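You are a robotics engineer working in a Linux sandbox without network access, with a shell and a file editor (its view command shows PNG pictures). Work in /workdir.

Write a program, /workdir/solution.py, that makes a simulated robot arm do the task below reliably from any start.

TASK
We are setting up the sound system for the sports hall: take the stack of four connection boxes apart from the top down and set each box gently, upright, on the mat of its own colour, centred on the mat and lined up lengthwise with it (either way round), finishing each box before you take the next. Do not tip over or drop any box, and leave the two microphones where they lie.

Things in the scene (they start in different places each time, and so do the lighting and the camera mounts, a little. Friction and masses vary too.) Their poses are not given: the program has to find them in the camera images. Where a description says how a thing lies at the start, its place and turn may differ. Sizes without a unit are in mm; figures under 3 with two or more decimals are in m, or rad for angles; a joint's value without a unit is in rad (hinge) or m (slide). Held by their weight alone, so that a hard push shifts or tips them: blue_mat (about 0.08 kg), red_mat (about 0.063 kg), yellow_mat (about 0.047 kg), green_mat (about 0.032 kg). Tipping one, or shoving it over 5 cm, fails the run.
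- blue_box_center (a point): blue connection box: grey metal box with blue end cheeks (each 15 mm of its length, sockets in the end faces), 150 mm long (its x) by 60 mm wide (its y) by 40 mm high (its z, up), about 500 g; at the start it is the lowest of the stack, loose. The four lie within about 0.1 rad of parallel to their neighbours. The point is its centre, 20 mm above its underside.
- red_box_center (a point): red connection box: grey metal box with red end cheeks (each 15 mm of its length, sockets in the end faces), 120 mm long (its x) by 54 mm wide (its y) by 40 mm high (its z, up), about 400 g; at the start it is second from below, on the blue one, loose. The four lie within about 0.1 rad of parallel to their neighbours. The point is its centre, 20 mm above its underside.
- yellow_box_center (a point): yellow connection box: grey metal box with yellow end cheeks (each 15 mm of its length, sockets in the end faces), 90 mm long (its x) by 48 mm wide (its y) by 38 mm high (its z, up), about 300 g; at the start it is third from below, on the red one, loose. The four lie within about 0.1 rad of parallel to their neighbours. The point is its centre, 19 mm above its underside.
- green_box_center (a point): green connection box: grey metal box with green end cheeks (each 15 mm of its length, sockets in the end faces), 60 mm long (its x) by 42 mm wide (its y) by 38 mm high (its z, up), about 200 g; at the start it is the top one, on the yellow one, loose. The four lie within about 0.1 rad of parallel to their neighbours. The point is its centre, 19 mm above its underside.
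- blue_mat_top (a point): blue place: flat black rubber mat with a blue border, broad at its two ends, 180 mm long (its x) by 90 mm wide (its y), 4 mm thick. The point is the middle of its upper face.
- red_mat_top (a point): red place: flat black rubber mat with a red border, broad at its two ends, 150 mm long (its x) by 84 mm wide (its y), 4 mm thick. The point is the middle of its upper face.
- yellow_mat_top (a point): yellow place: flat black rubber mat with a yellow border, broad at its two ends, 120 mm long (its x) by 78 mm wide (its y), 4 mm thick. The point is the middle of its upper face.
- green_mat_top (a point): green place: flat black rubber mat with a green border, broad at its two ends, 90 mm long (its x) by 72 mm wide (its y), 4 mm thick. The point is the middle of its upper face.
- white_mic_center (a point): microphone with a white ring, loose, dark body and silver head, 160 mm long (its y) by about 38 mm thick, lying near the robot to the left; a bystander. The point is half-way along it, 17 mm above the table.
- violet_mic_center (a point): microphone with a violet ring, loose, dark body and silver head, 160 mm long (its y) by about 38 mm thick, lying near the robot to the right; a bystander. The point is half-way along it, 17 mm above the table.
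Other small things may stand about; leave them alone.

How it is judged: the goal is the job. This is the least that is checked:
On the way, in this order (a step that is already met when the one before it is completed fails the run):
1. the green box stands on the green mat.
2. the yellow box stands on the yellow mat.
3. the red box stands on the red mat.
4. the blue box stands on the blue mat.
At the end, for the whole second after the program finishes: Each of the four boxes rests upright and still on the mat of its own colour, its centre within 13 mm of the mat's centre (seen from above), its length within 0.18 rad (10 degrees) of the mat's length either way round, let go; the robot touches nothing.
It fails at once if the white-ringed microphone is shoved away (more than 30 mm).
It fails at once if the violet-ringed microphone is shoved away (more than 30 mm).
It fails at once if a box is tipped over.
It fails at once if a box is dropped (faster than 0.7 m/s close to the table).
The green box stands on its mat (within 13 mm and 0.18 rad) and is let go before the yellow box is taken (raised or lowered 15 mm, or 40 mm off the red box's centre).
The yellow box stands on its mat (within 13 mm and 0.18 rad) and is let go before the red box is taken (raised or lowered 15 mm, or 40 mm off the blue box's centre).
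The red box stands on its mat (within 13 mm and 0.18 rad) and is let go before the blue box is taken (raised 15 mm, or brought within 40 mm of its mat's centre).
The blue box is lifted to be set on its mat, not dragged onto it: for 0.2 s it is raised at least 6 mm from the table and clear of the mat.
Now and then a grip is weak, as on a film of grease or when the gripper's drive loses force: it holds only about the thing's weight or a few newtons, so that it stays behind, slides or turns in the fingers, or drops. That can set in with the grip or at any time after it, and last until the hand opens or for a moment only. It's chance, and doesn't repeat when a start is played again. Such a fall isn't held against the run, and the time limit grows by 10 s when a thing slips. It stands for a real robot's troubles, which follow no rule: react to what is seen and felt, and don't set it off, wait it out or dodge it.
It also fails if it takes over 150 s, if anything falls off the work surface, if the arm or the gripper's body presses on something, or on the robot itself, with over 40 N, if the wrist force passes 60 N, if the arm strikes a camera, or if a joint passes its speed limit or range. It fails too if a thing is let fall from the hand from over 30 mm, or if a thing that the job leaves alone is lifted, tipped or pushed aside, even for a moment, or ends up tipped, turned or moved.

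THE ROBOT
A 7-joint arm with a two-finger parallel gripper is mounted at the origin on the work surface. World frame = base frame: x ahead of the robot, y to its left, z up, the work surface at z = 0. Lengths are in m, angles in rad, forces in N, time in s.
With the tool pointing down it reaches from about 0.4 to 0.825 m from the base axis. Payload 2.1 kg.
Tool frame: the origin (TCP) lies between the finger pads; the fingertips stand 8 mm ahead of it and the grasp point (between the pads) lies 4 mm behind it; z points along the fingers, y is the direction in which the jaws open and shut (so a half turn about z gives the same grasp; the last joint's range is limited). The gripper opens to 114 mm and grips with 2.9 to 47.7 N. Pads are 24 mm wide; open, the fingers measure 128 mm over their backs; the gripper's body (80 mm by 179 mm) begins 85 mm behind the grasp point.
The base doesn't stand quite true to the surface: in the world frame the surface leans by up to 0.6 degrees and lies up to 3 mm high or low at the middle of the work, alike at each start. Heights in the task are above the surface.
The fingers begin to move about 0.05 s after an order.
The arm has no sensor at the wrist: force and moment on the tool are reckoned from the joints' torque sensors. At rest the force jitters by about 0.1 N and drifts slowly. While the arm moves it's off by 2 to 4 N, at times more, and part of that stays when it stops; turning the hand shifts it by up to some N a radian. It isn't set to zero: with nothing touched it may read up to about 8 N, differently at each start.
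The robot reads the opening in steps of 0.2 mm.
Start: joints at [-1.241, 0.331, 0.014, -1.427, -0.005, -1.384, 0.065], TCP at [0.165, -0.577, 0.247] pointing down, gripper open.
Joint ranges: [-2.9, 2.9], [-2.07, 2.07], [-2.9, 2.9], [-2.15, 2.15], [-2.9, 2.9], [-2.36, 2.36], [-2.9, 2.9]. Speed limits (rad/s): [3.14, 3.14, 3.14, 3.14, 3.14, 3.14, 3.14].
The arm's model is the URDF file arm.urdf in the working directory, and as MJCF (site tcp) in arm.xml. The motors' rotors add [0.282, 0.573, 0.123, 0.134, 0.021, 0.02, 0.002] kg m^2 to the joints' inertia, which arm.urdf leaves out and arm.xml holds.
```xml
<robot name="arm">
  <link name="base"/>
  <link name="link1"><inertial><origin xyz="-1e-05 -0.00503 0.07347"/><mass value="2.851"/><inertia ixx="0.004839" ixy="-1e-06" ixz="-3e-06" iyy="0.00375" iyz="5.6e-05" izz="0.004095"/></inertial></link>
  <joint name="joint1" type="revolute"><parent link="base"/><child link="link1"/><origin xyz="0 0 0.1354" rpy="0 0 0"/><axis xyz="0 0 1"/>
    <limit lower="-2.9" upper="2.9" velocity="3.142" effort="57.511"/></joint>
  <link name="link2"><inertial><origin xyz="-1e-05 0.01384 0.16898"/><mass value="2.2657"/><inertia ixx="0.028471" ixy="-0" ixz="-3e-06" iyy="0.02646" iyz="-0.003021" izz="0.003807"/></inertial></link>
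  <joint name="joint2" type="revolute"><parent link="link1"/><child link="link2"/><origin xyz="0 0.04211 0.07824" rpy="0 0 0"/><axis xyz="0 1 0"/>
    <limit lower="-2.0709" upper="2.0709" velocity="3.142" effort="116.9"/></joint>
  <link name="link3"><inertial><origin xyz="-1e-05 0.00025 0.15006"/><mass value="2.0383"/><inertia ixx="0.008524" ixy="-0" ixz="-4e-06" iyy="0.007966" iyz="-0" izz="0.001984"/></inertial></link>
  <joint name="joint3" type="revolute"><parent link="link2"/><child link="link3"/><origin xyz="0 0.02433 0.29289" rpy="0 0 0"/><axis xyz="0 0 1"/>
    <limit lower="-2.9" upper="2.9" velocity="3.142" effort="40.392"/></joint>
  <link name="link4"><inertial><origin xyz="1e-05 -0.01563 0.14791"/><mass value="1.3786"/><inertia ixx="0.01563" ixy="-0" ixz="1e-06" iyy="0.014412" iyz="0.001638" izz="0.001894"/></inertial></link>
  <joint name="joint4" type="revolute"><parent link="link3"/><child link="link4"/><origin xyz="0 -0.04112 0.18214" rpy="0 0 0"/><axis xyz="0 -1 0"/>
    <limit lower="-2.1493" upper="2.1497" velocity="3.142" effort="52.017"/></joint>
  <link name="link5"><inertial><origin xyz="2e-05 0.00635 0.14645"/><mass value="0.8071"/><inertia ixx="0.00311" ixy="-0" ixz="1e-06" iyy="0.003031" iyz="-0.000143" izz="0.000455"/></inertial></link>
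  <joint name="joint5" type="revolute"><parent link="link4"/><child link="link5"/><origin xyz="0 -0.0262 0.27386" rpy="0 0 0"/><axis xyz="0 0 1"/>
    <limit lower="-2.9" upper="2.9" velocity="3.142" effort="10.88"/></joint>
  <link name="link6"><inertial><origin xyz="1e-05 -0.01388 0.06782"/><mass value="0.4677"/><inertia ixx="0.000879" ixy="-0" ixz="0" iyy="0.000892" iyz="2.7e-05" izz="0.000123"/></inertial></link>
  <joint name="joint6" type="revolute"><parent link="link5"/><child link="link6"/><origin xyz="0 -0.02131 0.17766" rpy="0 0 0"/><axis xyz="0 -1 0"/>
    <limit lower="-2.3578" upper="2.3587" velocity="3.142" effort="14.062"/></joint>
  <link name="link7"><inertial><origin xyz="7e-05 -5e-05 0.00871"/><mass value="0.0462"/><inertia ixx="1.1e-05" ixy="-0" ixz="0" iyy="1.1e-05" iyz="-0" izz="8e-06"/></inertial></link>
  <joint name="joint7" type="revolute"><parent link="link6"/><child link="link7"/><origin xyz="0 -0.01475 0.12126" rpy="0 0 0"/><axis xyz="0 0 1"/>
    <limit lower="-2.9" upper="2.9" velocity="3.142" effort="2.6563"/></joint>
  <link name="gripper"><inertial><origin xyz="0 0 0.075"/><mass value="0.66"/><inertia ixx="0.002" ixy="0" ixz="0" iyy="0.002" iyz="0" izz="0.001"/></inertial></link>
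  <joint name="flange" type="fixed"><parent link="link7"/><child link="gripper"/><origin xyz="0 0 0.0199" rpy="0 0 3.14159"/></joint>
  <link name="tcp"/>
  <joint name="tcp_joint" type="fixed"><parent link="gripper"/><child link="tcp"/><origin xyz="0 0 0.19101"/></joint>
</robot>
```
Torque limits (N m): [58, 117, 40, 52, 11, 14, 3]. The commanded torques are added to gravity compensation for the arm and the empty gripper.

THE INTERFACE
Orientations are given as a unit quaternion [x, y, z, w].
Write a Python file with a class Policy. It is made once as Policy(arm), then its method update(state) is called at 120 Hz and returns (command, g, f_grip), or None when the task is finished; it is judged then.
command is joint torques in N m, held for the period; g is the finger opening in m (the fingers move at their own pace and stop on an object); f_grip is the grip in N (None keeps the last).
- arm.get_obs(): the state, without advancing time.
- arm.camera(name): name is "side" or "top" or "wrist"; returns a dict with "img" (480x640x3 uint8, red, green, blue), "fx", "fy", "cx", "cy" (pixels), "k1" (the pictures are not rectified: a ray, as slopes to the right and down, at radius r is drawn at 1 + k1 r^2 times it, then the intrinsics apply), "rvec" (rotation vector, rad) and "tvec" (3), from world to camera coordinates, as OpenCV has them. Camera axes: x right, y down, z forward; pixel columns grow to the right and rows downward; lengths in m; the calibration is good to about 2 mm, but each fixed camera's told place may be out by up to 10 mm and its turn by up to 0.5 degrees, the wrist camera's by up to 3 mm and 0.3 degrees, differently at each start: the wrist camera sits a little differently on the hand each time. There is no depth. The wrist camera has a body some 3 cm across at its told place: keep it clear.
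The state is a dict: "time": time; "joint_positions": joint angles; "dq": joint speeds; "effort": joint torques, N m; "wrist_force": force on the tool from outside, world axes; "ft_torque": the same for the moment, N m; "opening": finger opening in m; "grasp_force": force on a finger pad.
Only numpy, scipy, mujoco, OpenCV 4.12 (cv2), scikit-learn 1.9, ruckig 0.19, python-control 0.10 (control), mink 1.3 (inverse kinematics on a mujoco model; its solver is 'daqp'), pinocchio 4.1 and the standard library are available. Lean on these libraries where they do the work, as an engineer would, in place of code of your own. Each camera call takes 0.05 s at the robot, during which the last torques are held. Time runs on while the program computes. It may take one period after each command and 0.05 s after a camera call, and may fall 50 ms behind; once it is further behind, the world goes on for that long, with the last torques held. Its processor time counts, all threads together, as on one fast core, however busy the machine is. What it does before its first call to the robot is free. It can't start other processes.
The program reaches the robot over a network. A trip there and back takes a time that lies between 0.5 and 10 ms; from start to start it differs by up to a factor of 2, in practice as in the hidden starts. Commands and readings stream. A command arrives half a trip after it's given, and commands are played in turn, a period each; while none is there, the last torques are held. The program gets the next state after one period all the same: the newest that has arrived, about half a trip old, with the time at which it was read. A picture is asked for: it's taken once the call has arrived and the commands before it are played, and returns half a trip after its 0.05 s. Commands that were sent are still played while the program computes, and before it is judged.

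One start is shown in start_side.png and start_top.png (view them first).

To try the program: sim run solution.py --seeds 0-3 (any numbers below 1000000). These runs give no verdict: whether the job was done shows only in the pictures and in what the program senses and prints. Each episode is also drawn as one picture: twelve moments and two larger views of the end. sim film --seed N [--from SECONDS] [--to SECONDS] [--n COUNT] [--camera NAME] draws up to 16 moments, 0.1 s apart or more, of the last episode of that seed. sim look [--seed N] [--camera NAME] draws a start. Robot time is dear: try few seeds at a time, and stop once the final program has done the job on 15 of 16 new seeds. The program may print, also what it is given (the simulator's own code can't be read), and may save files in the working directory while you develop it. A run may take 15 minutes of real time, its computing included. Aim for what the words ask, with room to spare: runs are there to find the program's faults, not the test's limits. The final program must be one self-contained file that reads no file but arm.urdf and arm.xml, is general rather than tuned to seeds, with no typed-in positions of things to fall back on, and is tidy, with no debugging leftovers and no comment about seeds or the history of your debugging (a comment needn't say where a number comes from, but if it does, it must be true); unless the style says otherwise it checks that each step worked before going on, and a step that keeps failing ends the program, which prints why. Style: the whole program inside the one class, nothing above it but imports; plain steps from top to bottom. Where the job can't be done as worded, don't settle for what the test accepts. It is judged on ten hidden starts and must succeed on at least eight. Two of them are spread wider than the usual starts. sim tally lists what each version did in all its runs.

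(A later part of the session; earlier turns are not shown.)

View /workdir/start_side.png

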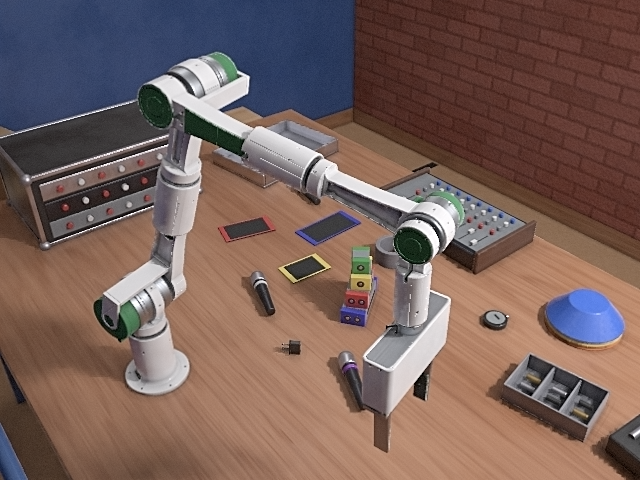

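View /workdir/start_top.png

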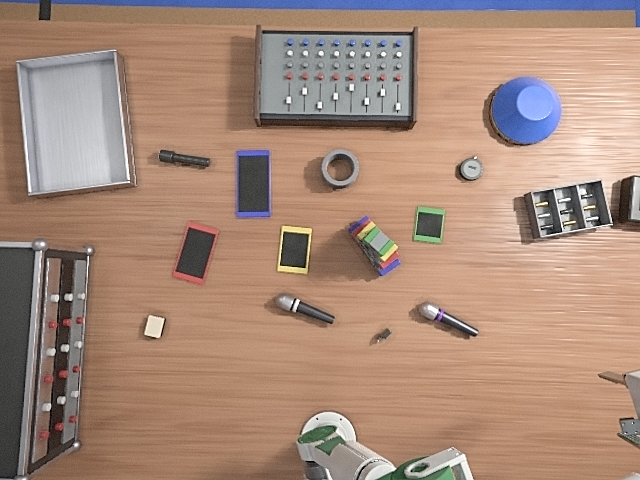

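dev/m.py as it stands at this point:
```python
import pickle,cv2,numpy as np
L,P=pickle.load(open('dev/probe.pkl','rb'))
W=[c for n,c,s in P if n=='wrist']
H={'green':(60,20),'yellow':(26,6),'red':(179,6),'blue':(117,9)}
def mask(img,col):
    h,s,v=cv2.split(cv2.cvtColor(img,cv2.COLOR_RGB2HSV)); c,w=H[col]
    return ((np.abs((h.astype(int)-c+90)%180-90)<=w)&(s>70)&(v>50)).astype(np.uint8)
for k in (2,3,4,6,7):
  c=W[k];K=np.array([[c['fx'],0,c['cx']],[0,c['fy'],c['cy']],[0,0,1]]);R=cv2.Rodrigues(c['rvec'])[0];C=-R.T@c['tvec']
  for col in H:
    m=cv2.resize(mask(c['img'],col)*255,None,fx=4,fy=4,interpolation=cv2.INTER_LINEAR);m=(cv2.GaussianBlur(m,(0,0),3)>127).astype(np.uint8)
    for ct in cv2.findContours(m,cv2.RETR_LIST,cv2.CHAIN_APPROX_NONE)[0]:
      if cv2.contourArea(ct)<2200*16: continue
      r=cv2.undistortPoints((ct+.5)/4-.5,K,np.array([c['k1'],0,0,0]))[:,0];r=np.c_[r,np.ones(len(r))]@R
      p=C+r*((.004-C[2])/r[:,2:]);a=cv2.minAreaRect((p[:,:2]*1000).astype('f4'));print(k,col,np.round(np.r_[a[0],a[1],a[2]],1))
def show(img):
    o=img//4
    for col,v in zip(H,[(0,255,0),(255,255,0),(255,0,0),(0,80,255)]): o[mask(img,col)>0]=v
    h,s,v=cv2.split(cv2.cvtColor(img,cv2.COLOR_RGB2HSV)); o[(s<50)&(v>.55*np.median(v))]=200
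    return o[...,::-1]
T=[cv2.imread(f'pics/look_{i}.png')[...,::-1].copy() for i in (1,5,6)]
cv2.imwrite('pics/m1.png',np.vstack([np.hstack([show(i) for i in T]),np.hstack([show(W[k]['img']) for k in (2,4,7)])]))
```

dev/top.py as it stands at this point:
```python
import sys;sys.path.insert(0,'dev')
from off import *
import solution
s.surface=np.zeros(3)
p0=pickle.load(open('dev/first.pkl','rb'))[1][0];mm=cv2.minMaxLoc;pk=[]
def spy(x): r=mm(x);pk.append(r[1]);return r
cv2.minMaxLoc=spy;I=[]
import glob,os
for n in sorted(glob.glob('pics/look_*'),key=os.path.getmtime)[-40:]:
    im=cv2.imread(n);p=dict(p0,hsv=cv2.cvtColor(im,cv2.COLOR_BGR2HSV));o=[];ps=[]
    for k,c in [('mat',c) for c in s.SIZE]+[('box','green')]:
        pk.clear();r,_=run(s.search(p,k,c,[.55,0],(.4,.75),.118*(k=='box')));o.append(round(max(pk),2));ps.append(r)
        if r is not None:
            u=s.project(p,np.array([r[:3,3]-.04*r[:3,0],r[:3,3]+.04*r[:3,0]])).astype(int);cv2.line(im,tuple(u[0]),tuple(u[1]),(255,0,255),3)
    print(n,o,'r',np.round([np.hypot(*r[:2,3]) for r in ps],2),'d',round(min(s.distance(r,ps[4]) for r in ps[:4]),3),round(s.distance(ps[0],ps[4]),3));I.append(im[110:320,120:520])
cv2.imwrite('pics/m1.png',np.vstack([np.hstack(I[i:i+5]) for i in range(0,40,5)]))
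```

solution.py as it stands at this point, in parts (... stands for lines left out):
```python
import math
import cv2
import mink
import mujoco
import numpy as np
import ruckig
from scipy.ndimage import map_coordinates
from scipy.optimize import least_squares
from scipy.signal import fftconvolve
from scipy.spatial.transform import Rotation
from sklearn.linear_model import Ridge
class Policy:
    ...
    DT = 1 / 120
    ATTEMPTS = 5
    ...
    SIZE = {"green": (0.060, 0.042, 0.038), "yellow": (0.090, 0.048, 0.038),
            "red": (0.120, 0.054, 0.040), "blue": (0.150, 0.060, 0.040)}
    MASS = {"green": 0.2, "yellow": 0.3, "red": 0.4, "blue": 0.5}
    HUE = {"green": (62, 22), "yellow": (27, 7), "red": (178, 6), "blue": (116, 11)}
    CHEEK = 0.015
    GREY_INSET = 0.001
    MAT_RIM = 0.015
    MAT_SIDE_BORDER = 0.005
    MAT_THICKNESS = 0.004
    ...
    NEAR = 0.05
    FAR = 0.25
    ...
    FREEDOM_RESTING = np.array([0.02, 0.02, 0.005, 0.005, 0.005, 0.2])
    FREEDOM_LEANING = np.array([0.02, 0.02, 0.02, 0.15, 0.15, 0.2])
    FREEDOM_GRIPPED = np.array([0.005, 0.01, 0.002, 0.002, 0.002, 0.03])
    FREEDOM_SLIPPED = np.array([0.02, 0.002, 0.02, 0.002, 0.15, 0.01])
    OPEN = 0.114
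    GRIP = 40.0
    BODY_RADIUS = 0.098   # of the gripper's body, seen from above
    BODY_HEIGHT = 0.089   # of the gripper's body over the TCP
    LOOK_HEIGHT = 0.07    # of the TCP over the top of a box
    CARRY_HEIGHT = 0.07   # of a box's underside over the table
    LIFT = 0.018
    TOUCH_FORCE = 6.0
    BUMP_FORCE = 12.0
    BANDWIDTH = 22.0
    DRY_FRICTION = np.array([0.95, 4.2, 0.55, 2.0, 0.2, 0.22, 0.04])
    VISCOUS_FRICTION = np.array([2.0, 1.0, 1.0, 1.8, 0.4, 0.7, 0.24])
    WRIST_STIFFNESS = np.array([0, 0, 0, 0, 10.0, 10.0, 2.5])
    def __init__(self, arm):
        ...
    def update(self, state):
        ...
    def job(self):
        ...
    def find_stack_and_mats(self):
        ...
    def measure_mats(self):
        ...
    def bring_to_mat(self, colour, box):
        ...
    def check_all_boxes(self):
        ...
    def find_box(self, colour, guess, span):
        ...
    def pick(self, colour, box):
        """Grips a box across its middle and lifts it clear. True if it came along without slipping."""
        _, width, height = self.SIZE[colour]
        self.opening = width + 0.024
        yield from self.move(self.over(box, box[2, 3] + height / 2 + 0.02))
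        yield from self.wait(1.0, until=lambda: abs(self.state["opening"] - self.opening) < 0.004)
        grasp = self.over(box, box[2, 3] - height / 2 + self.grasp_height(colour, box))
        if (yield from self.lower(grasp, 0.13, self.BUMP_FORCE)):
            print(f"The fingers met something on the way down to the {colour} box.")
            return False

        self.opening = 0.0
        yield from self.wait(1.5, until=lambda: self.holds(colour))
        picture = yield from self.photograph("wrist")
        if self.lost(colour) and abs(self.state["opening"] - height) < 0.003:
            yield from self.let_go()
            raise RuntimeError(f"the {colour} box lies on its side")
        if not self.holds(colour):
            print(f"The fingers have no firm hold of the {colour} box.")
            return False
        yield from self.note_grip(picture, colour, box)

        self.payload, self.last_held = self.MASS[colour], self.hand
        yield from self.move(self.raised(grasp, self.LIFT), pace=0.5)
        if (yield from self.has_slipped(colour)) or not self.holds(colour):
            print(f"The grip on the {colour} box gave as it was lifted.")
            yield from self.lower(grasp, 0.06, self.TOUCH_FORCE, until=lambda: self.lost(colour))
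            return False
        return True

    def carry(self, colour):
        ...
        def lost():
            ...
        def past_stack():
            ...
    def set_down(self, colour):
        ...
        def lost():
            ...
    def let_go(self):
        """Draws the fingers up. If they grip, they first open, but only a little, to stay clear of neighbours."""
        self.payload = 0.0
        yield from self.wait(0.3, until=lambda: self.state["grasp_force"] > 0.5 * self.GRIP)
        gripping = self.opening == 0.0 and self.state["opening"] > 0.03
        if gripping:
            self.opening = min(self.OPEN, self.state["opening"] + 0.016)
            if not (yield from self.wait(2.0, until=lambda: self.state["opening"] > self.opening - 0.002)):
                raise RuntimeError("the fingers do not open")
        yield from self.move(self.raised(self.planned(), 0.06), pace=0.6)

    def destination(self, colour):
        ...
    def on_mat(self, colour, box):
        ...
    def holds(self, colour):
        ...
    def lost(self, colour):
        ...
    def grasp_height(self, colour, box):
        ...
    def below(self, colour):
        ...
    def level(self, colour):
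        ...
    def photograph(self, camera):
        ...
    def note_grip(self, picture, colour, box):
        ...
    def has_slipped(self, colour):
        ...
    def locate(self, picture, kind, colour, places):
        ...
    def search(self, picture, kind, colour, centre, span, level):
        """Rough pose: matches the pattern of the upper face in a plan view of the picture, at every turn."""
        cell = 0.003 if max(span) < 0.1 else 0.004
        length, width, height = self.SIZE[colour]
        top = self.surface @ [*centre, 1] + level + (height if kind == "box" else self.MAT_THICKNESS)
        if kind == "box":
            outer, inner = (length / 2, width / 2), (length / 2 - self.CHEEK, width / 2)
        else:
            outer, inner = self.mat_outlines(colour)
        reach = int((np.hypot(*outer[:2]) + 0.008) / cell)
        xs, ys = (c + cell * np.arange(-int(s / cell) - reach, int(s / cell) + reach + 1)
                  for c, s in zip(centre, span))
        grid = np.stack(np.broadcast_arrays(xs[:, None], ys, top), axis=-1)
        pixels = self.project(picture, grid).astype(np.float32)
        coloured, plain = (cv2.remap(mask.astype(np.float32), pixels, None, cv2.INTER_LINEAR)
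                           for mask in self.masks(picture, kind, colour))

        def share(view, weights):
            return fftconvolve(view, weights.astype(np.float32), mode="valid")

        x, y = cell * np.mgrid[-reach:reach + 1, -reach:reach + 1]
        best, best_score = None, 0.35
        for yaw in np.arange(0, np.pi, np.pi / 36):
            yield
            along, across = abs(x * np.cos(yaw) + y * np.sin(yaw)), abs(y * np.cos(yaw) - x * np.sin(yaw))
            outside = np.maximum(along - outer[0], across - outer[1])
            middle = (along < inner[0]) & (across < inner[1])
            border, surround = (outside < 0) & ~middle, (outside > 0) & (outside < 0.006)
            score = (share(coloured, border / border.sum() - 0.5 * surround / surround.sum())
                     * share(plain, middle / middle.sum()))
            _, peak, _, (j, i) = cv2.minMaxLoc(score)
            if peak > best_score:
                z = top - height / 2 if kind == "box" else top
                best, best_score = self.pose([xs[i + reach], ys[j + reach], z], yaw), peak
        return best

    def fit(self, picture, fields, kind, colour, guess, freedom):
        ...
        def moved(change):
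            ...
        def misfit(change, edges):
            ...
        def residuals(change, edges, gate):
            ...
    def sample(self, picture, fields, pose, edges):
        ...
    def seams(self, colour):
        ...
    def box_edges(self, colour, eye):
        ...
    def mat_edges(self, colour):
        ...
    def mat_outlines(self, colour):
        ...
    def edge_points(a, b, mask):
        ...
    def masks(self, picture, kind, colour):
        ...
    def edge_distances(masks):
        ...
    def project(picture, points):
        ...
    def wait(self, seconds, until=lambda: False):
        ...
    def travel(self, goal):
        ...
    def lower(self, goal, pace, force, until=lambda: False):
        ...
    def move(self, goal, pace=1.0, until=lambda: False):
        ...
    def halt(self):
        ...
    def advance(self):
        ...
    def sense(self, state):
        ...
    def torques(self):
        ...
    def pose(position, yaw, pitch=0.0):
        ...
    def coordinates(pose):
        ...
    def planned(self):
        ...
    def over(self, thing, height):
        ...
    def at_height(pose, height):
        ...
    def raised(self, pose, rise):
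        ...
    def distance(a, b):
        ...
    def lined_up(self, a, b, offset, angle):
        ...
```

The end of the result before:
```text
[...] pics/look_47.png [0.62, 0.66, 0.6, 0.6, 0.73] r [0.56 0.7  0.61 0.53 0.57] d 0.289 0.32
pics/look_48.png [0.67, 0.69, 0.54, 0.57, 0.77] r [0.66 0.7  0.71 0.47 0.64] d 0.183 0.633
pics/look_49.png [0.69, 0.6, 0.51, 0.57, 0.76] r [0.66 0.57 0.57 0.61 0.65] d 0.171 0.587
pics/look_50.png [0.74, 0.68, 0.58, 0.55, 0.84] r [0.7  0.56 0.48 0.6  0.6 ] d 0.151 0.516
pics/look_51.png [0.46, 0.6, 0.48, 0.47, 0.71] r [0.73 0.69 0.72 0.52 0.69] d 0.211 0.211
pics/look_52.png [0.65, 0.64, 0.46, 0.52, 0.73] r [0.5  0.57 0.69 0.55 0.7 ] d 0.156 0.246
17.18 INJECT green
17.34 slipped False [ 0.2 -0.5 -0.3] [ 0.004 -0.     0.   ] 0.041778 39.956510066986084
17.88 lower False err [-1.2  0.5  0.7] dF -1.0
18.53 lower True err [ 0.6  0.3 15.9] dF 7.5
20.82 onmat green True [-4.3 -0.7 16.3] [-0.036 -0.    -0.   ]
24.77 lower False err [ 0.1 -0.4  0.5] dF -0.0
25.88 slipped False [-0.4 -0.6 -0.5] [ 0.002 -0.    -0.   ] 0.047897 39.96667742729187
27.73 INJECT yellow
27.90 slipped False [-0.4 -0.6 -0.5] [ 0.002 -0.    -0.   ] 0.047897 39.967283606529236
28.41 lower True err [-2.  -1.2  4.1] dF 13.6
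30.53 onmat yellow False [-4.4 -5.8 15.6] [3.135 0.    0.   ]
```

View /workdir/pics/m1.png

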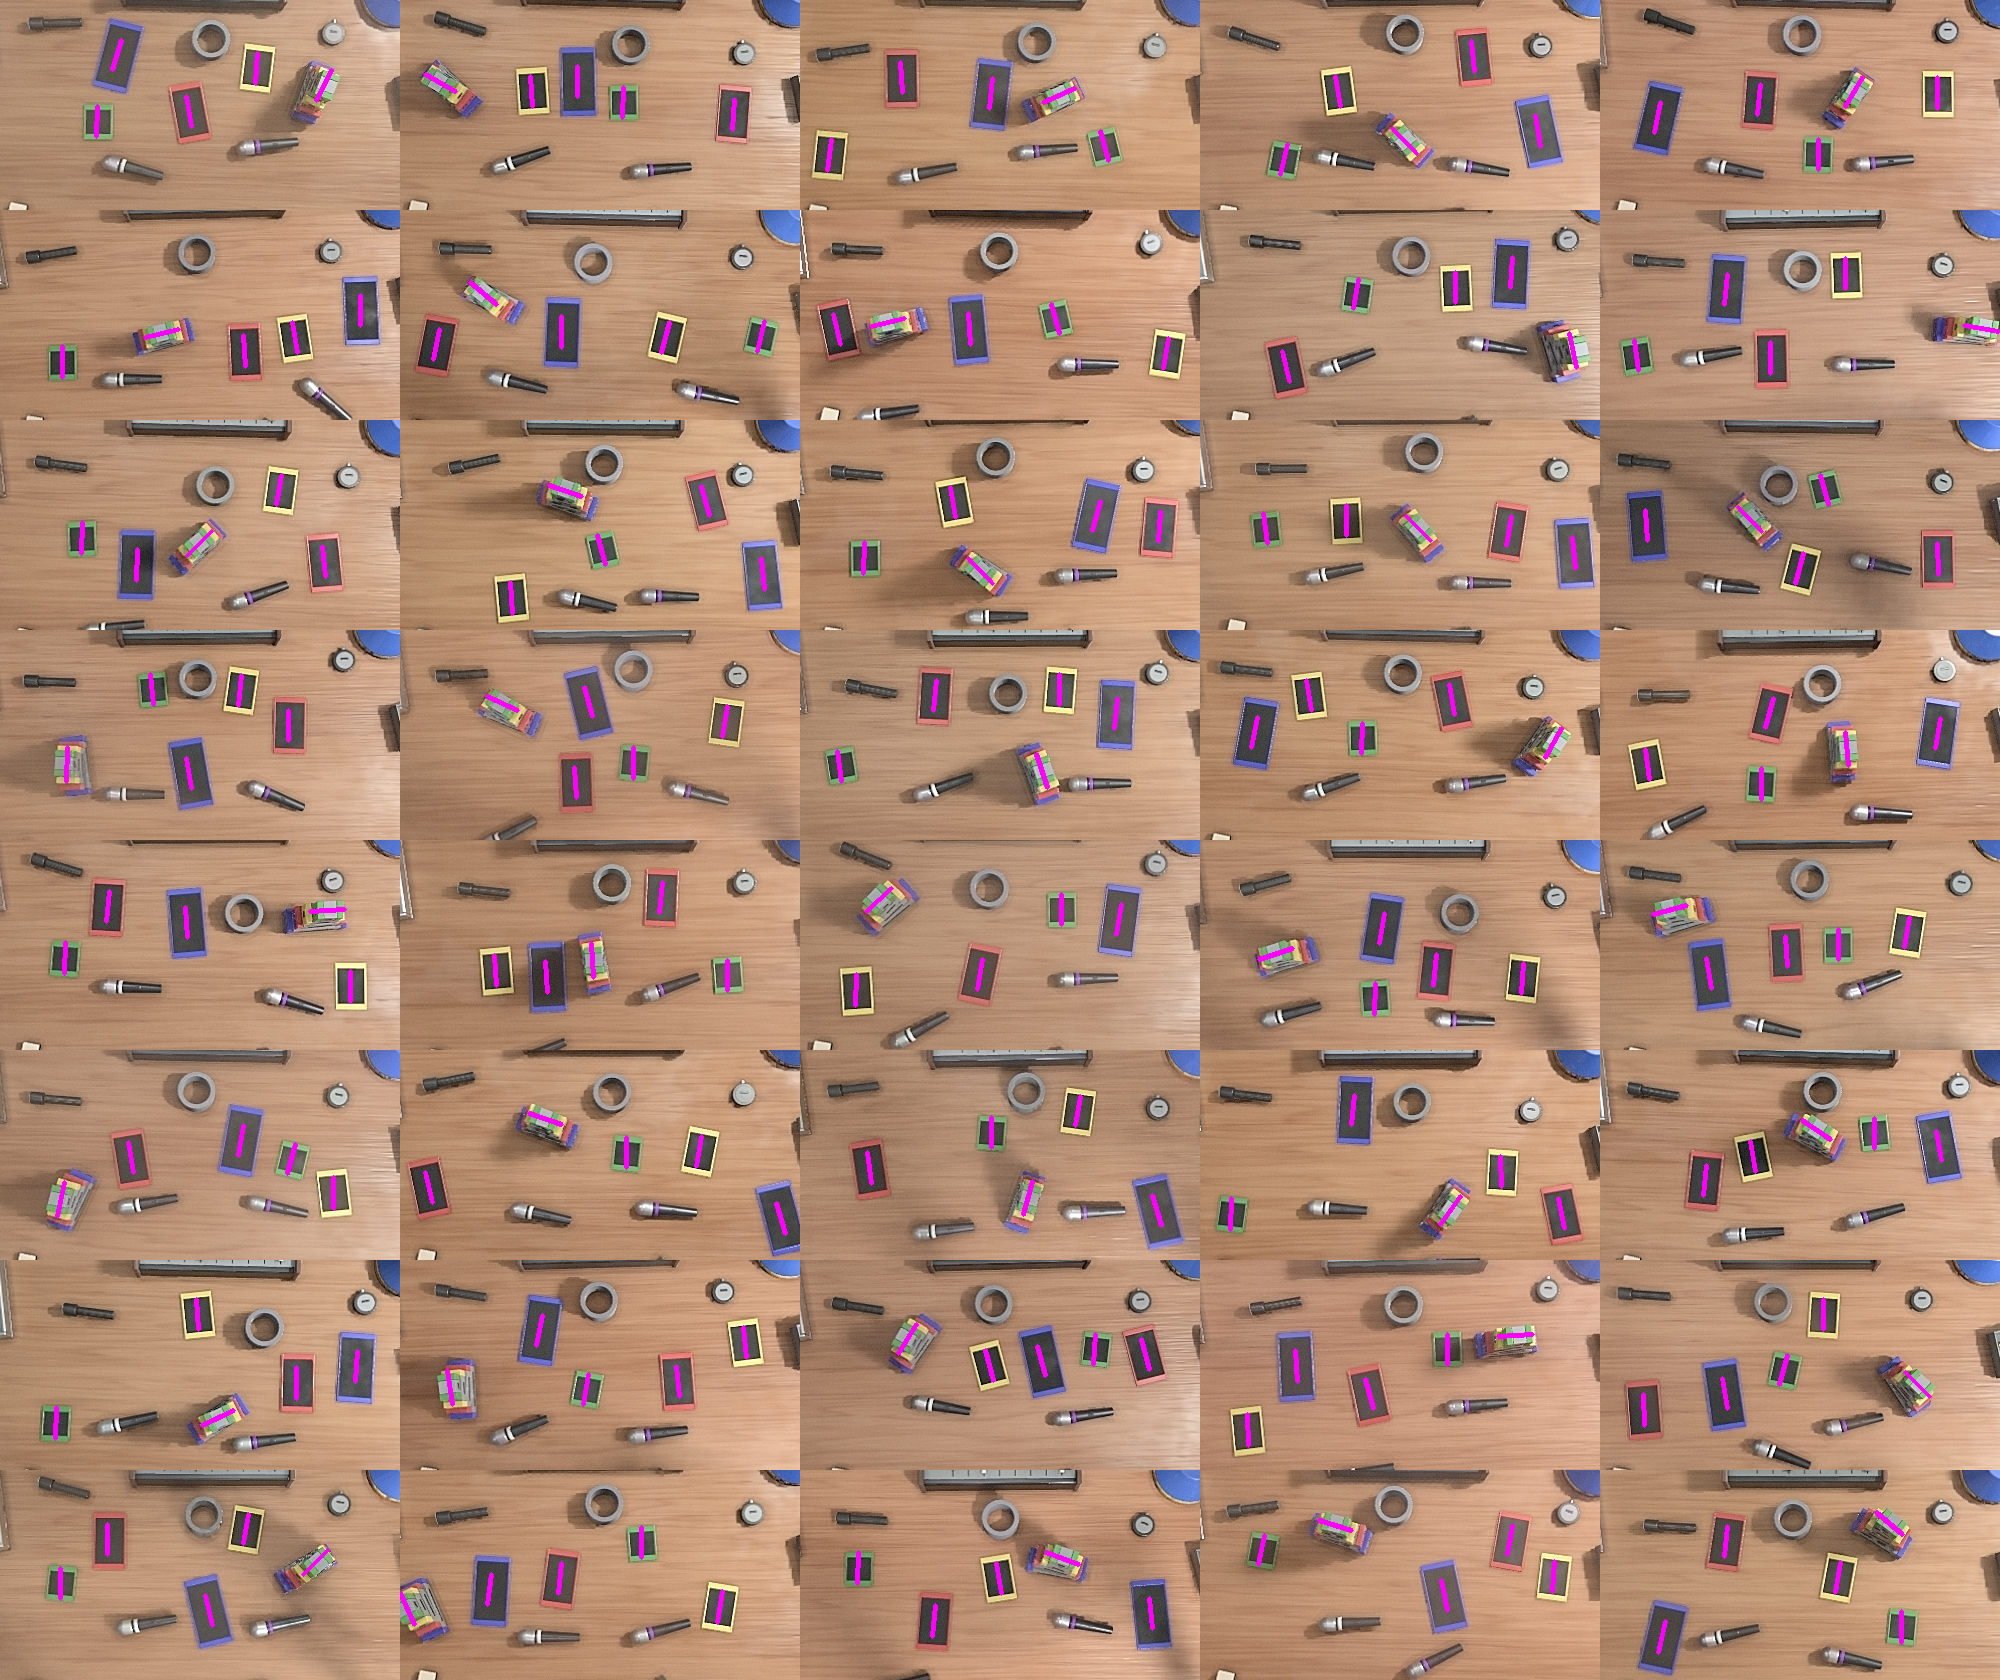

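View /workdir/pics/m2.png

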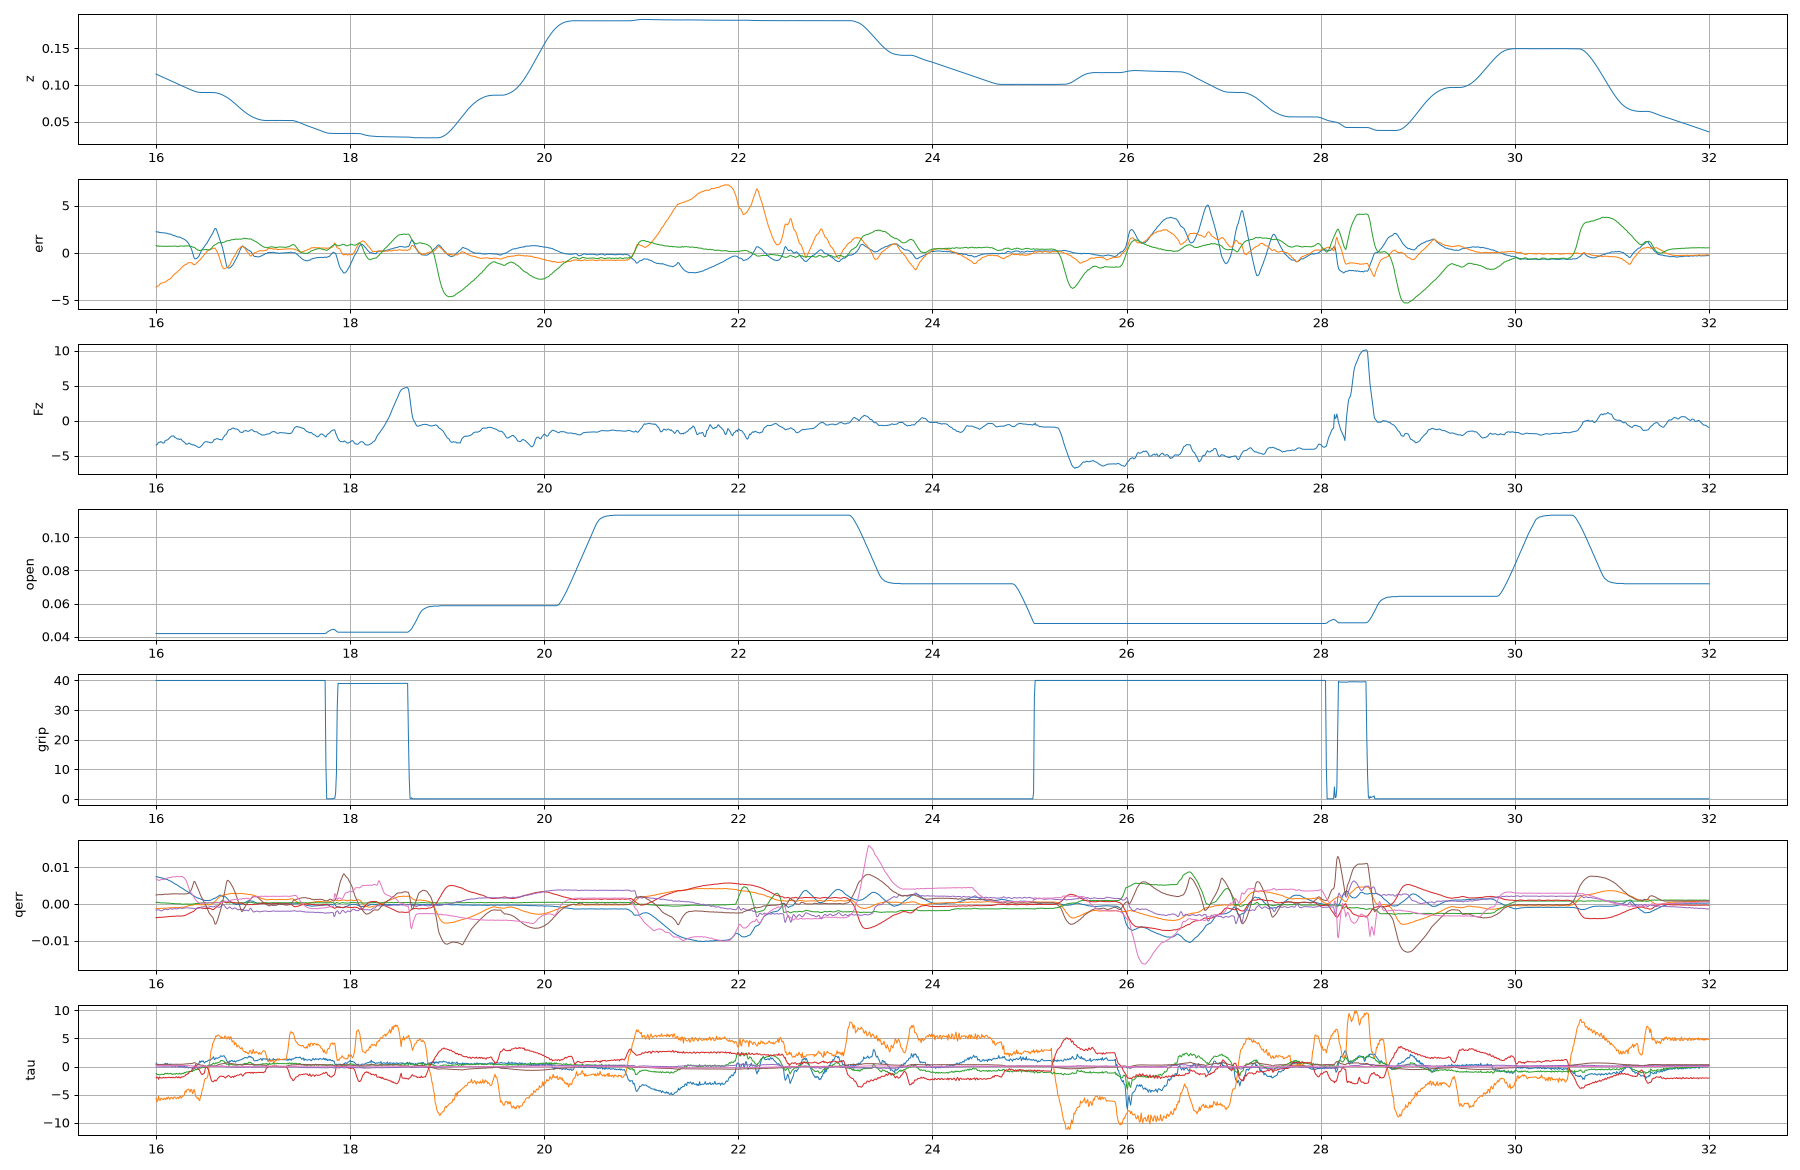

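```bash
cd /workdir; cat > dev/tri.py <<'E'
import pickle,cv2,numpy as np
L,P=pickle.load(open('dev/probe.pkl','rb'));W=[c for n,c,s in P if n=='wrist'];S=P[0][1];T=P[2][1]
def ray(c,u):
    K=np.array([[c['fx'],0,c['cx']],[0,c['fy'],c['cy']],[0,0,1]]);R=cv2.Rodrigues(c['rvec'])[0]
    r=np.r_[cv2.undistortPoints(np.array([[u]],float),K,np.array([c['k1'],0,0,0]))[0,0],1]@R;return -R.T@c['tvec'],r/np.linalg.norm(r)
def tri(*o):
    A=0;b=0
    for c,u in o: C,d=ray(c,u);M=np.eye(3)-np.outer(d,d);A=A+M;b=b+M@C
    return np.linalg.solve(A,b).round(3)
print('tape',tri((W[3],(188,77)),(W[5],(399,87)),(W[2],(55,206))))
cv2.imwrite('pics/m1.png',np.hstack([cv2.resize(S['img'][140:300,360:560,::-1],None,fx=5,fy=5),cv2.resize(T['img'][0:160,230:430,::-1],None,fx=5,fy=5)]))
E
python3 dev/tri.py; sed -i 's/width + 0.024/width + 0.018/; s/\["opening"\] + 0.016/["opening"] + 0.014/; s/best, best_score = None, 0.35/best, best_score = None, 0.28/' solution.py; sed -n 1,330p solution.py
```

View /workdir/pics/m1.png

```text
tape [ 0.682 -0.015  0.045]
import math

import cv2
import mink
import mujoco
import numpy as np
import ruckig
from scipy.ndimage import map_coordinates
from scipy.optimize import least_squares
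from scipy.signal import fftconvolve
from scipy.spatial.transform import Rotation
from sklearn.linear_model import Ridge


class Policy:
    """Takes a stack of four connection boxes apart and sets each on the mat of its colour.

    The steps are generators: each `yield` lets one control period pass.
    Poses are 4x4 matrices. The hand's pose lies at the TCP with x towards the wrist
    camera, y along the jaws' travel and z up the fingers, like an upright box held in it.
    """

    DT = 1 / 120
    ATTEMPTS = 5

    # The boxes from the top down: length, width and height; mass; OpenCV hue and its spread.
    SIZE = {"green": (0.060, 0.042, 0.038), "yellow": (0.090, 0.048, 0.038),
            "red": (0.120, 0.054, 0.040), "blue": (0.150, 0.060, 0.040)}
    MASS = {"green": 0.2, "yellow": 0.3, "red": 0.4, "blue": 0.5}
    HUE = {"green": (62, 22), "yellow": (27, 7), "red": (178, 6), "blue": (116, 11)}
    CHEEK = 0.015
    GREY_INSET = 0.001
    MAT_RIM = 0.015
    MAT_SIDE_BORDER = 0.005
    MAT_THICKNESS = 0.004

    # How far from a guess a thing is searched for.
    NEAR = 0.05
    FAR = 0.25

    # How far a fitted pose may stray from its guess, along and about x, y and z.
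    FREEDOM_RESTING = np.array([0.02, 0.02, 0.005, 0.005, 0.005, 0.2])
    FREEDOM_LEANING = np.array([0.02, 0.02, 0.02, 0.15, 0.15, 0.2])
    FREEDOM_GRIPPED = np.array([0.005, 0.01, 0.002, 0.002, 0.002, 0.03])
    FREEDOM_SLIPPED = np.array([0.02, 0.002, 0.02, 0.002, 0.15, 0.01])

    OPEN = 0.114
    GRIP = 40.0
    BODY_RADIUS = 0.098   # of the gripper's body, seen from above
    BODY_HEIGHT = 0.089   # of the gripper's body over the TCP
    LOOK_HEIGHT = 0.07    # of the TCP over the top of a box
    CARRY_HEIGHT = 0.07   # of a box's underside over the table
    LIFT = 0.018
    TOUCH_FORCE = 6.0
    BUMP_FORCE = 12.0

    BANDWIDTH = 22.0
    DRY_FRICTION = np.array([0.95, 4.2, 0.55, 2.0, 0.2, 0.22, 0.04])
    VISCOUS_FRICTION = np.array([2.0, 1.0, 1.0, 1.8, 0.4, 0.7, 0.24])
    WRIST_STIFFNESS = np.array([0, 0, 0, 0, 10.0, 10.0, 2.5])

    def __init__(self, arm):
        cv2.setNumThreads(1)
        self.arm = arm
        self.model = mujoco.MjModel.from_xml_path("arm.xml")
        self.data = mujoco.MjData(self.model)
        self.reference = mink.Configuration(self.model)
        self.hand_task = mink.FrameTask("tcp", "site", position_cost=1.0, orientation_cost=0.1)
        self.posture_task = mink.PostureTask(self.model, cost=[0, 0, 0.02, 0, 0, 0, 0])
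        self.limits = [mink.ConfigurationLimit(self.model, gain=0.1, min_distance_from_limits=0.03),
                       mink.VelocityLimit(self.model, {f"joint{i}": 2.4 for i in range(1, 8)})]
        self.planner = ruckig.Ruckig(5, self.DT)
        self.plan_in = ruckig.InputParameter(5)
        self.plan_out = ruckig.OutputParameter(5)
        self.plan_in.synchronization = ruckig.Synchronization.Phase

        self.speed = np.zeros(7)
        self.link_speed = np.zeros(7)
        self.integral = np.zeros(7)
        self.opening = self.OPEN
        self.payload = 0.0
        self.force = 0.0
        self.mats = {}
        self.surface = np.zeros(3)
        self.stack = None
        self.last_held = None
        self.in_hand = None
        self.in_hand_fields = None
        self.box_fell = False

        self.state = arm.get_obs()
        self.sense(self.state)
        self.reference.update(self.data.qpos)
        self.posture_task.set_target(self.data.qpos)
        self.plan_in.current_position = self.coordinates(self.hand)
        self.steps = self.job()

    def update(self, state):
        self.sense(state)
        try:
            next(self.steps)
        except StopIteration:
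            return None
        except RuntimeError as reason:
            print(f"Stopped: {reason}")
            return None
        return self.torques(), self.opening, self.GRIP

    # ---------------------------------------------------------------- the job

    def job(self):
        yield from self.find_stack_and_mats()
        yield from self.measure_mats()
        for colour, (_, _, height) in self.SIZE.items():
            guess = self.at_height(self.stack, self.level(colour) + height / 2)
            self.stack = yield from self.find_box(colour, guess, self.NEAR)
            yield from self.bring_to_mat(colour, self.stack)
        if self.box_fell:
            yield from self.check_all_boxes()
        print("Done: all four boxes stand on their mats.")

    def find_stack_and_mats(self):
        """Rough poses, from the top camera."""
        for _ in range(self.ATTEMPTS):
            picture = yield from self.photograph("top")
            ahead = np.array([0.55, 0.0])
            span = (0.40, 0.75)
            for colour in self.SIZE:
                self.mats[colour] = yield from self.search(picture, "mat", colour, ahead, span, 0.0)
            self.stack = yield from self.search(picture, "box", "green", ahead, span, self.level("green"))
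            missing = [f"{colour} mat" for colour, mat in self.mats.items() if mat is None]
            missing += ["stack"] if self.stack is None else []
            if not missing:
                return
        raise RuntimeError(f"the top camera does not show the {', '.join(missing)}")

    def measure_mats(self):
        """Exact poses, from the wrist camera, with the hand turned as it will be to set the box down."""
        height = self.stack[2, 3] + self.LOOK_HEIGHT
        for colour in sorted(self.mats, key=lambda c: self.coordinates(self.mats[c])[0]):
            rough = self.mats[colour]
            for attempt in range(self.ATTEMPTS):
                yield from self.move(self.over(rough, height + 0.02 * attempt))
                picture = yield from self.photograph("wrist")
                mat = yield from self.locate(picture, "mat", colour, [(rough, self.NEAR, 0.0)])
                if mat is not None:
                    self.mats[colour] = self.over(mat, mat[2, 3])
                    break
            else:
                raise RuntimeError(f"the wrist camera does not show the {colour} mat")

        # The mats also tell how high the table lies and how it leans.
        tops = np.array([mat[:3, 3] for mat in self.mats.values()])
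        plane = Ridge(alpha=0.02).fit(tops[:, :2], tops[:, 2] - self.MAT_THICKNESS)
        self.surface = np.append(plane.coef_, plane.intercept_)

    def bring_to_mat(self, colour, box):
        """Takes a box to its mat, and takes it again from wherever it is until it stands right."""
        for _ in range(self.ATTEMPTS):
            guess, span = box, self.NEAR
            if (yield from self.pick(colour, box)):
                if (yield from self.carry(colour)) and (yield from self.set_down(colour)):
                    guess = self.destination(colour)
                else:
                    print(f"The {colour} box slipped out of the fingers.")
                    self.box_fell = True
                    guess, span = self.at_height(self.last_held, self.SIZE[colour][2] / 2), self.FAR
            yield from self.let_go()
            box = yield from self.find_box(colour, guess, span)
            if self.on_mat(colour, box):
                print(f"The {colour} box stands on its mat, "
                      f"{1000 * self.distance(box, self.mats[colour]):.1f} mm off centre.")
                return
        raise RuntimeError(f"the {colour} box is not on its mat after {self.ATTEMPTS} attempts")

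    def check_all_boxes(self):
        """A falling box can have knocked one that was already in place."""
        for colour in self.SIZE:
            box = yield from self.find_box(colour, self.destination(colour), self.NEAR)
            if not self.on_mat(colour, box):
                yield from self.bring_to_mat(colour, box)

    def find_box(self, colour, guess, span):
        """Brings the hand over a box and returns its pose. Looks from higher up if it is not at the guess."""
        half_height = self.SIZE[colour][2] / 2
        one_box_high = self.level("red")
        extra = 0.0
        for _ in range(self.ATTEMPTS):
            height = max(guess[2, 3] + half_height, self.level(colour)) + self.LOOK_HEIGHT
            yield from self.travel(self.over(guess, min(height + extra, 0.32)))
            picture = yield from self.photograph("wrist")

            # Only on the stack can it lie more than one box high.
            levels = sorted(map(self.level, self.SIZE), key=lambda z: abs(z + half_height - guess[2, 3]))
            places = [(guess, span, z) if z <= one_box_high else (self.stack, self.NEAR, z)
                      for z in levels if z <= max(self.level(colour), one_box_high if extra else 0.0)]
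            box = yield from self.locate(picture, "box", colour, places)
            if box is None:
                span, extra = self.FAR, extra + 0.08
            elif self.lined_up(box, guess, 0.03, 0.3):
                return box
            else:
                guess, span, extra = box, self.NEAR, min(extra, 0.02)
        raise RuntimeError(f"the wrist camera does not show the {colour} box standing upright")

    def pick(self, colour, box):
        """Grips a box across its middle and lifts it clear. True if it came along without slipping."""
        _, width, height = self.SIZE[colour]
        self.opening = width + 0.018
        yield from self.move(self.over(box, box[2, 3] + height / 2 + 0.02))
        yield from self.wait(1.0, until=lambda: abs(self.state["opening"] - self.opening) < 0.004)
        grasp = self.over(box, box[2, 3] - height / 2 + self.grasp_height(colour, box))
        if (yield from self.lower(grasp, 0.13, self.BUMP_FORCE)):
            print(f"The fingers met something on the way down to the {colour} box.")
            return False

        self.opening = 0.0
        yield from self.wait(1.5, until=lambda: self.holds(colour))
        picture = yield from self.photograph("wrist")
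        if self.lost(colour) and abs(self.state["opening"] - height) < 0.003:
            yield from self.let_go()
            raise RuntimeError(f"the {colour} box lies on its side")
        if not self.holds(colour):
            print(f"The fingers have no firm hold of the {colour} box.")
            return False
        yield from self.note_grip(picture, colour, box)

        self.payload, self.last_held = self.MASS[colour], self.hand
        yield from self.move(self.raised(grasp, self.LIFT), pace=0.5)
        if (yield from self.has_slipped(colour)) or not self.holds(colour):
            print(f"The grip on the {colour} box gave as it was lifted.")
            yield from self.lower(grasp, 0.06, self.TOUCH_FORCE, until=lambda: self.lost(colour))
            return False
        return True

    def carry(self, colour):
        """Carries the box, as low as is safe, to just over its mat. True if it is still in the hand."""
        mat = self.mats[colour]
        over_underside = self.SIZE[colour][2] / 2 - self.in_hand[2, 3]
        low = self.CARRY_HEIGHT + over_underside

        def lost():
            return self.lost(colour)

        def past_stack():
            return (self.distance(self.hand, self.stack) > 0.14
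                    and self.distance(self.hand, mat) < self.distance(self.stack, mat))

        if self.distance(self.hand, mat) > 0.03:
            high = max(low, self.hand[2, 3])
            if not past_stack():
                high = max(high, self.level(colour) + self.LIFT + over_underside)
            yield from self.move(self.at_height(self.planned(), high),
                                 until=lambda: lost() or self.hand[2, 3] > high - 0.008)
            yield from self.move(self.at_height(mat, high), pace=0.8, until=lambda: lost() or past_stack())
            if past_stack():
                yield from self.move(self.at_height(mat, low), pace=0.8, until=lost)
        yield from self.move(self.raised(mat, over_underside + 0.028), pace=0.5, until=lost)
        yield from self.halt()
        return not lost()

    def set_down(self, colour):
        """Lines the box up with its mat and lowers it until it touches. True if it is still in the hand."""
        def lost():
            return self.lost(colour)

        if (yield from self.has_slipped(colour)) and not lost():
            print(f"The {colour} box has shifted in the fingers.")
        hand = self.destination(colour) @ np.linalg.inv(self.in_hand)
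        if not (yield from self.lower(self.raised(hand, 0.010), 0.15, self.BUMP_FORCE, until=lost)):
            yield from self.wait(0.15)
            yield from self.lower(self.raised(hand, -0.010), 0.04, self.TOUCH_FORCE, until=lost)
        return not lost()

    def let_go(self):
        """Draws the fingers up. If they grip, they first open, but only a little, to stay clear of neighbours."""
        self.payload = 0.0
        yield from self.wait(0.3, until=lambda: self.state["grasp_force"] > 0.5 * self.GRIP)
        gripping = self.opening == 0.0 and self.state["opening"] > 0.03
        if gripping:
            self.opening = min(self.OPEN, self.state["opening"] + 0.014)
            if not (yield from self.wait(2.0, until=lambda: self.state["opening"] > self.opening - 0.002)):
                raise RuntimeError("the fingers do not open")
        yield from self.move(self.raised(self.planned(), 0.06), pace=0.6)

    def destination(self, colour):
        return self.raised(self.mats[colour], self.SIZE[colour][2] / 2)

    def on_mat(self, colour, box):
        """Flat on its mat, within about half of the offset and turn that the job allows."""
        goal = self.destination(colour)
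        return (self.lined_up(box, goal, 0.007, 0.09)
                and box[2, 2] > np.cos(0.15) and abs(box[2, 3] - goal[2, 3]) < 0.015)

    def holds(self, colour):
        return (abs(self.state["opening"] - self.SIZE[colour][1]) < 0.003
                and self.state["grasp_force"] > 0.8 * self.GRIP)

    def lost(self, colour):
        """True once the fingers have shut past the box's width. Until then, notes where the hand is."""
        if self.state["opening"] < self.SIZE[colour][1] - 0.003:
            return True
        self.last_held = self.hand
        return False

    def grasp_height(self, colour, box):
        """TCP over the box's underside: half-way up, or higher if the gripper's body must clear the stack."""
        height = self.SIZE[colour][2] / 2
        places = ((self.mats[colour], self.MAT_THICKNESS), (box, max(0.0, box[2, 3] - height)))
        for other in self.below(colour):
            length, width, thickness = self.SIZE[other]
            for place, floor in places:
                if self.distance(place, self.stack) < self.BODY_RADIUS + np.hypot(length, width) / 2 + 0.015:
                    height = max(height, self.level(other) + thickness + 0.005 - floor - self.BODY_HEIGHT)
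        return height

    def below(self, colour):
        order = list(self.SIZE)
        return order[order.index(colour) + 1:]

    def level(self, colour):
        """Height of a box's underside in the stack."""
        return sum(self.SIZE[other][2] for other in self.below(colour))

    # ---------------------------------------------------------------- seeing

    def photograph(self, camera):
        yield from self.wait(0.1)
        yield from self.wait(0.5, until=lambda: np.abs(self.link_speed).max() < 0.012)
        picture = self.arm.camera(camera)
```

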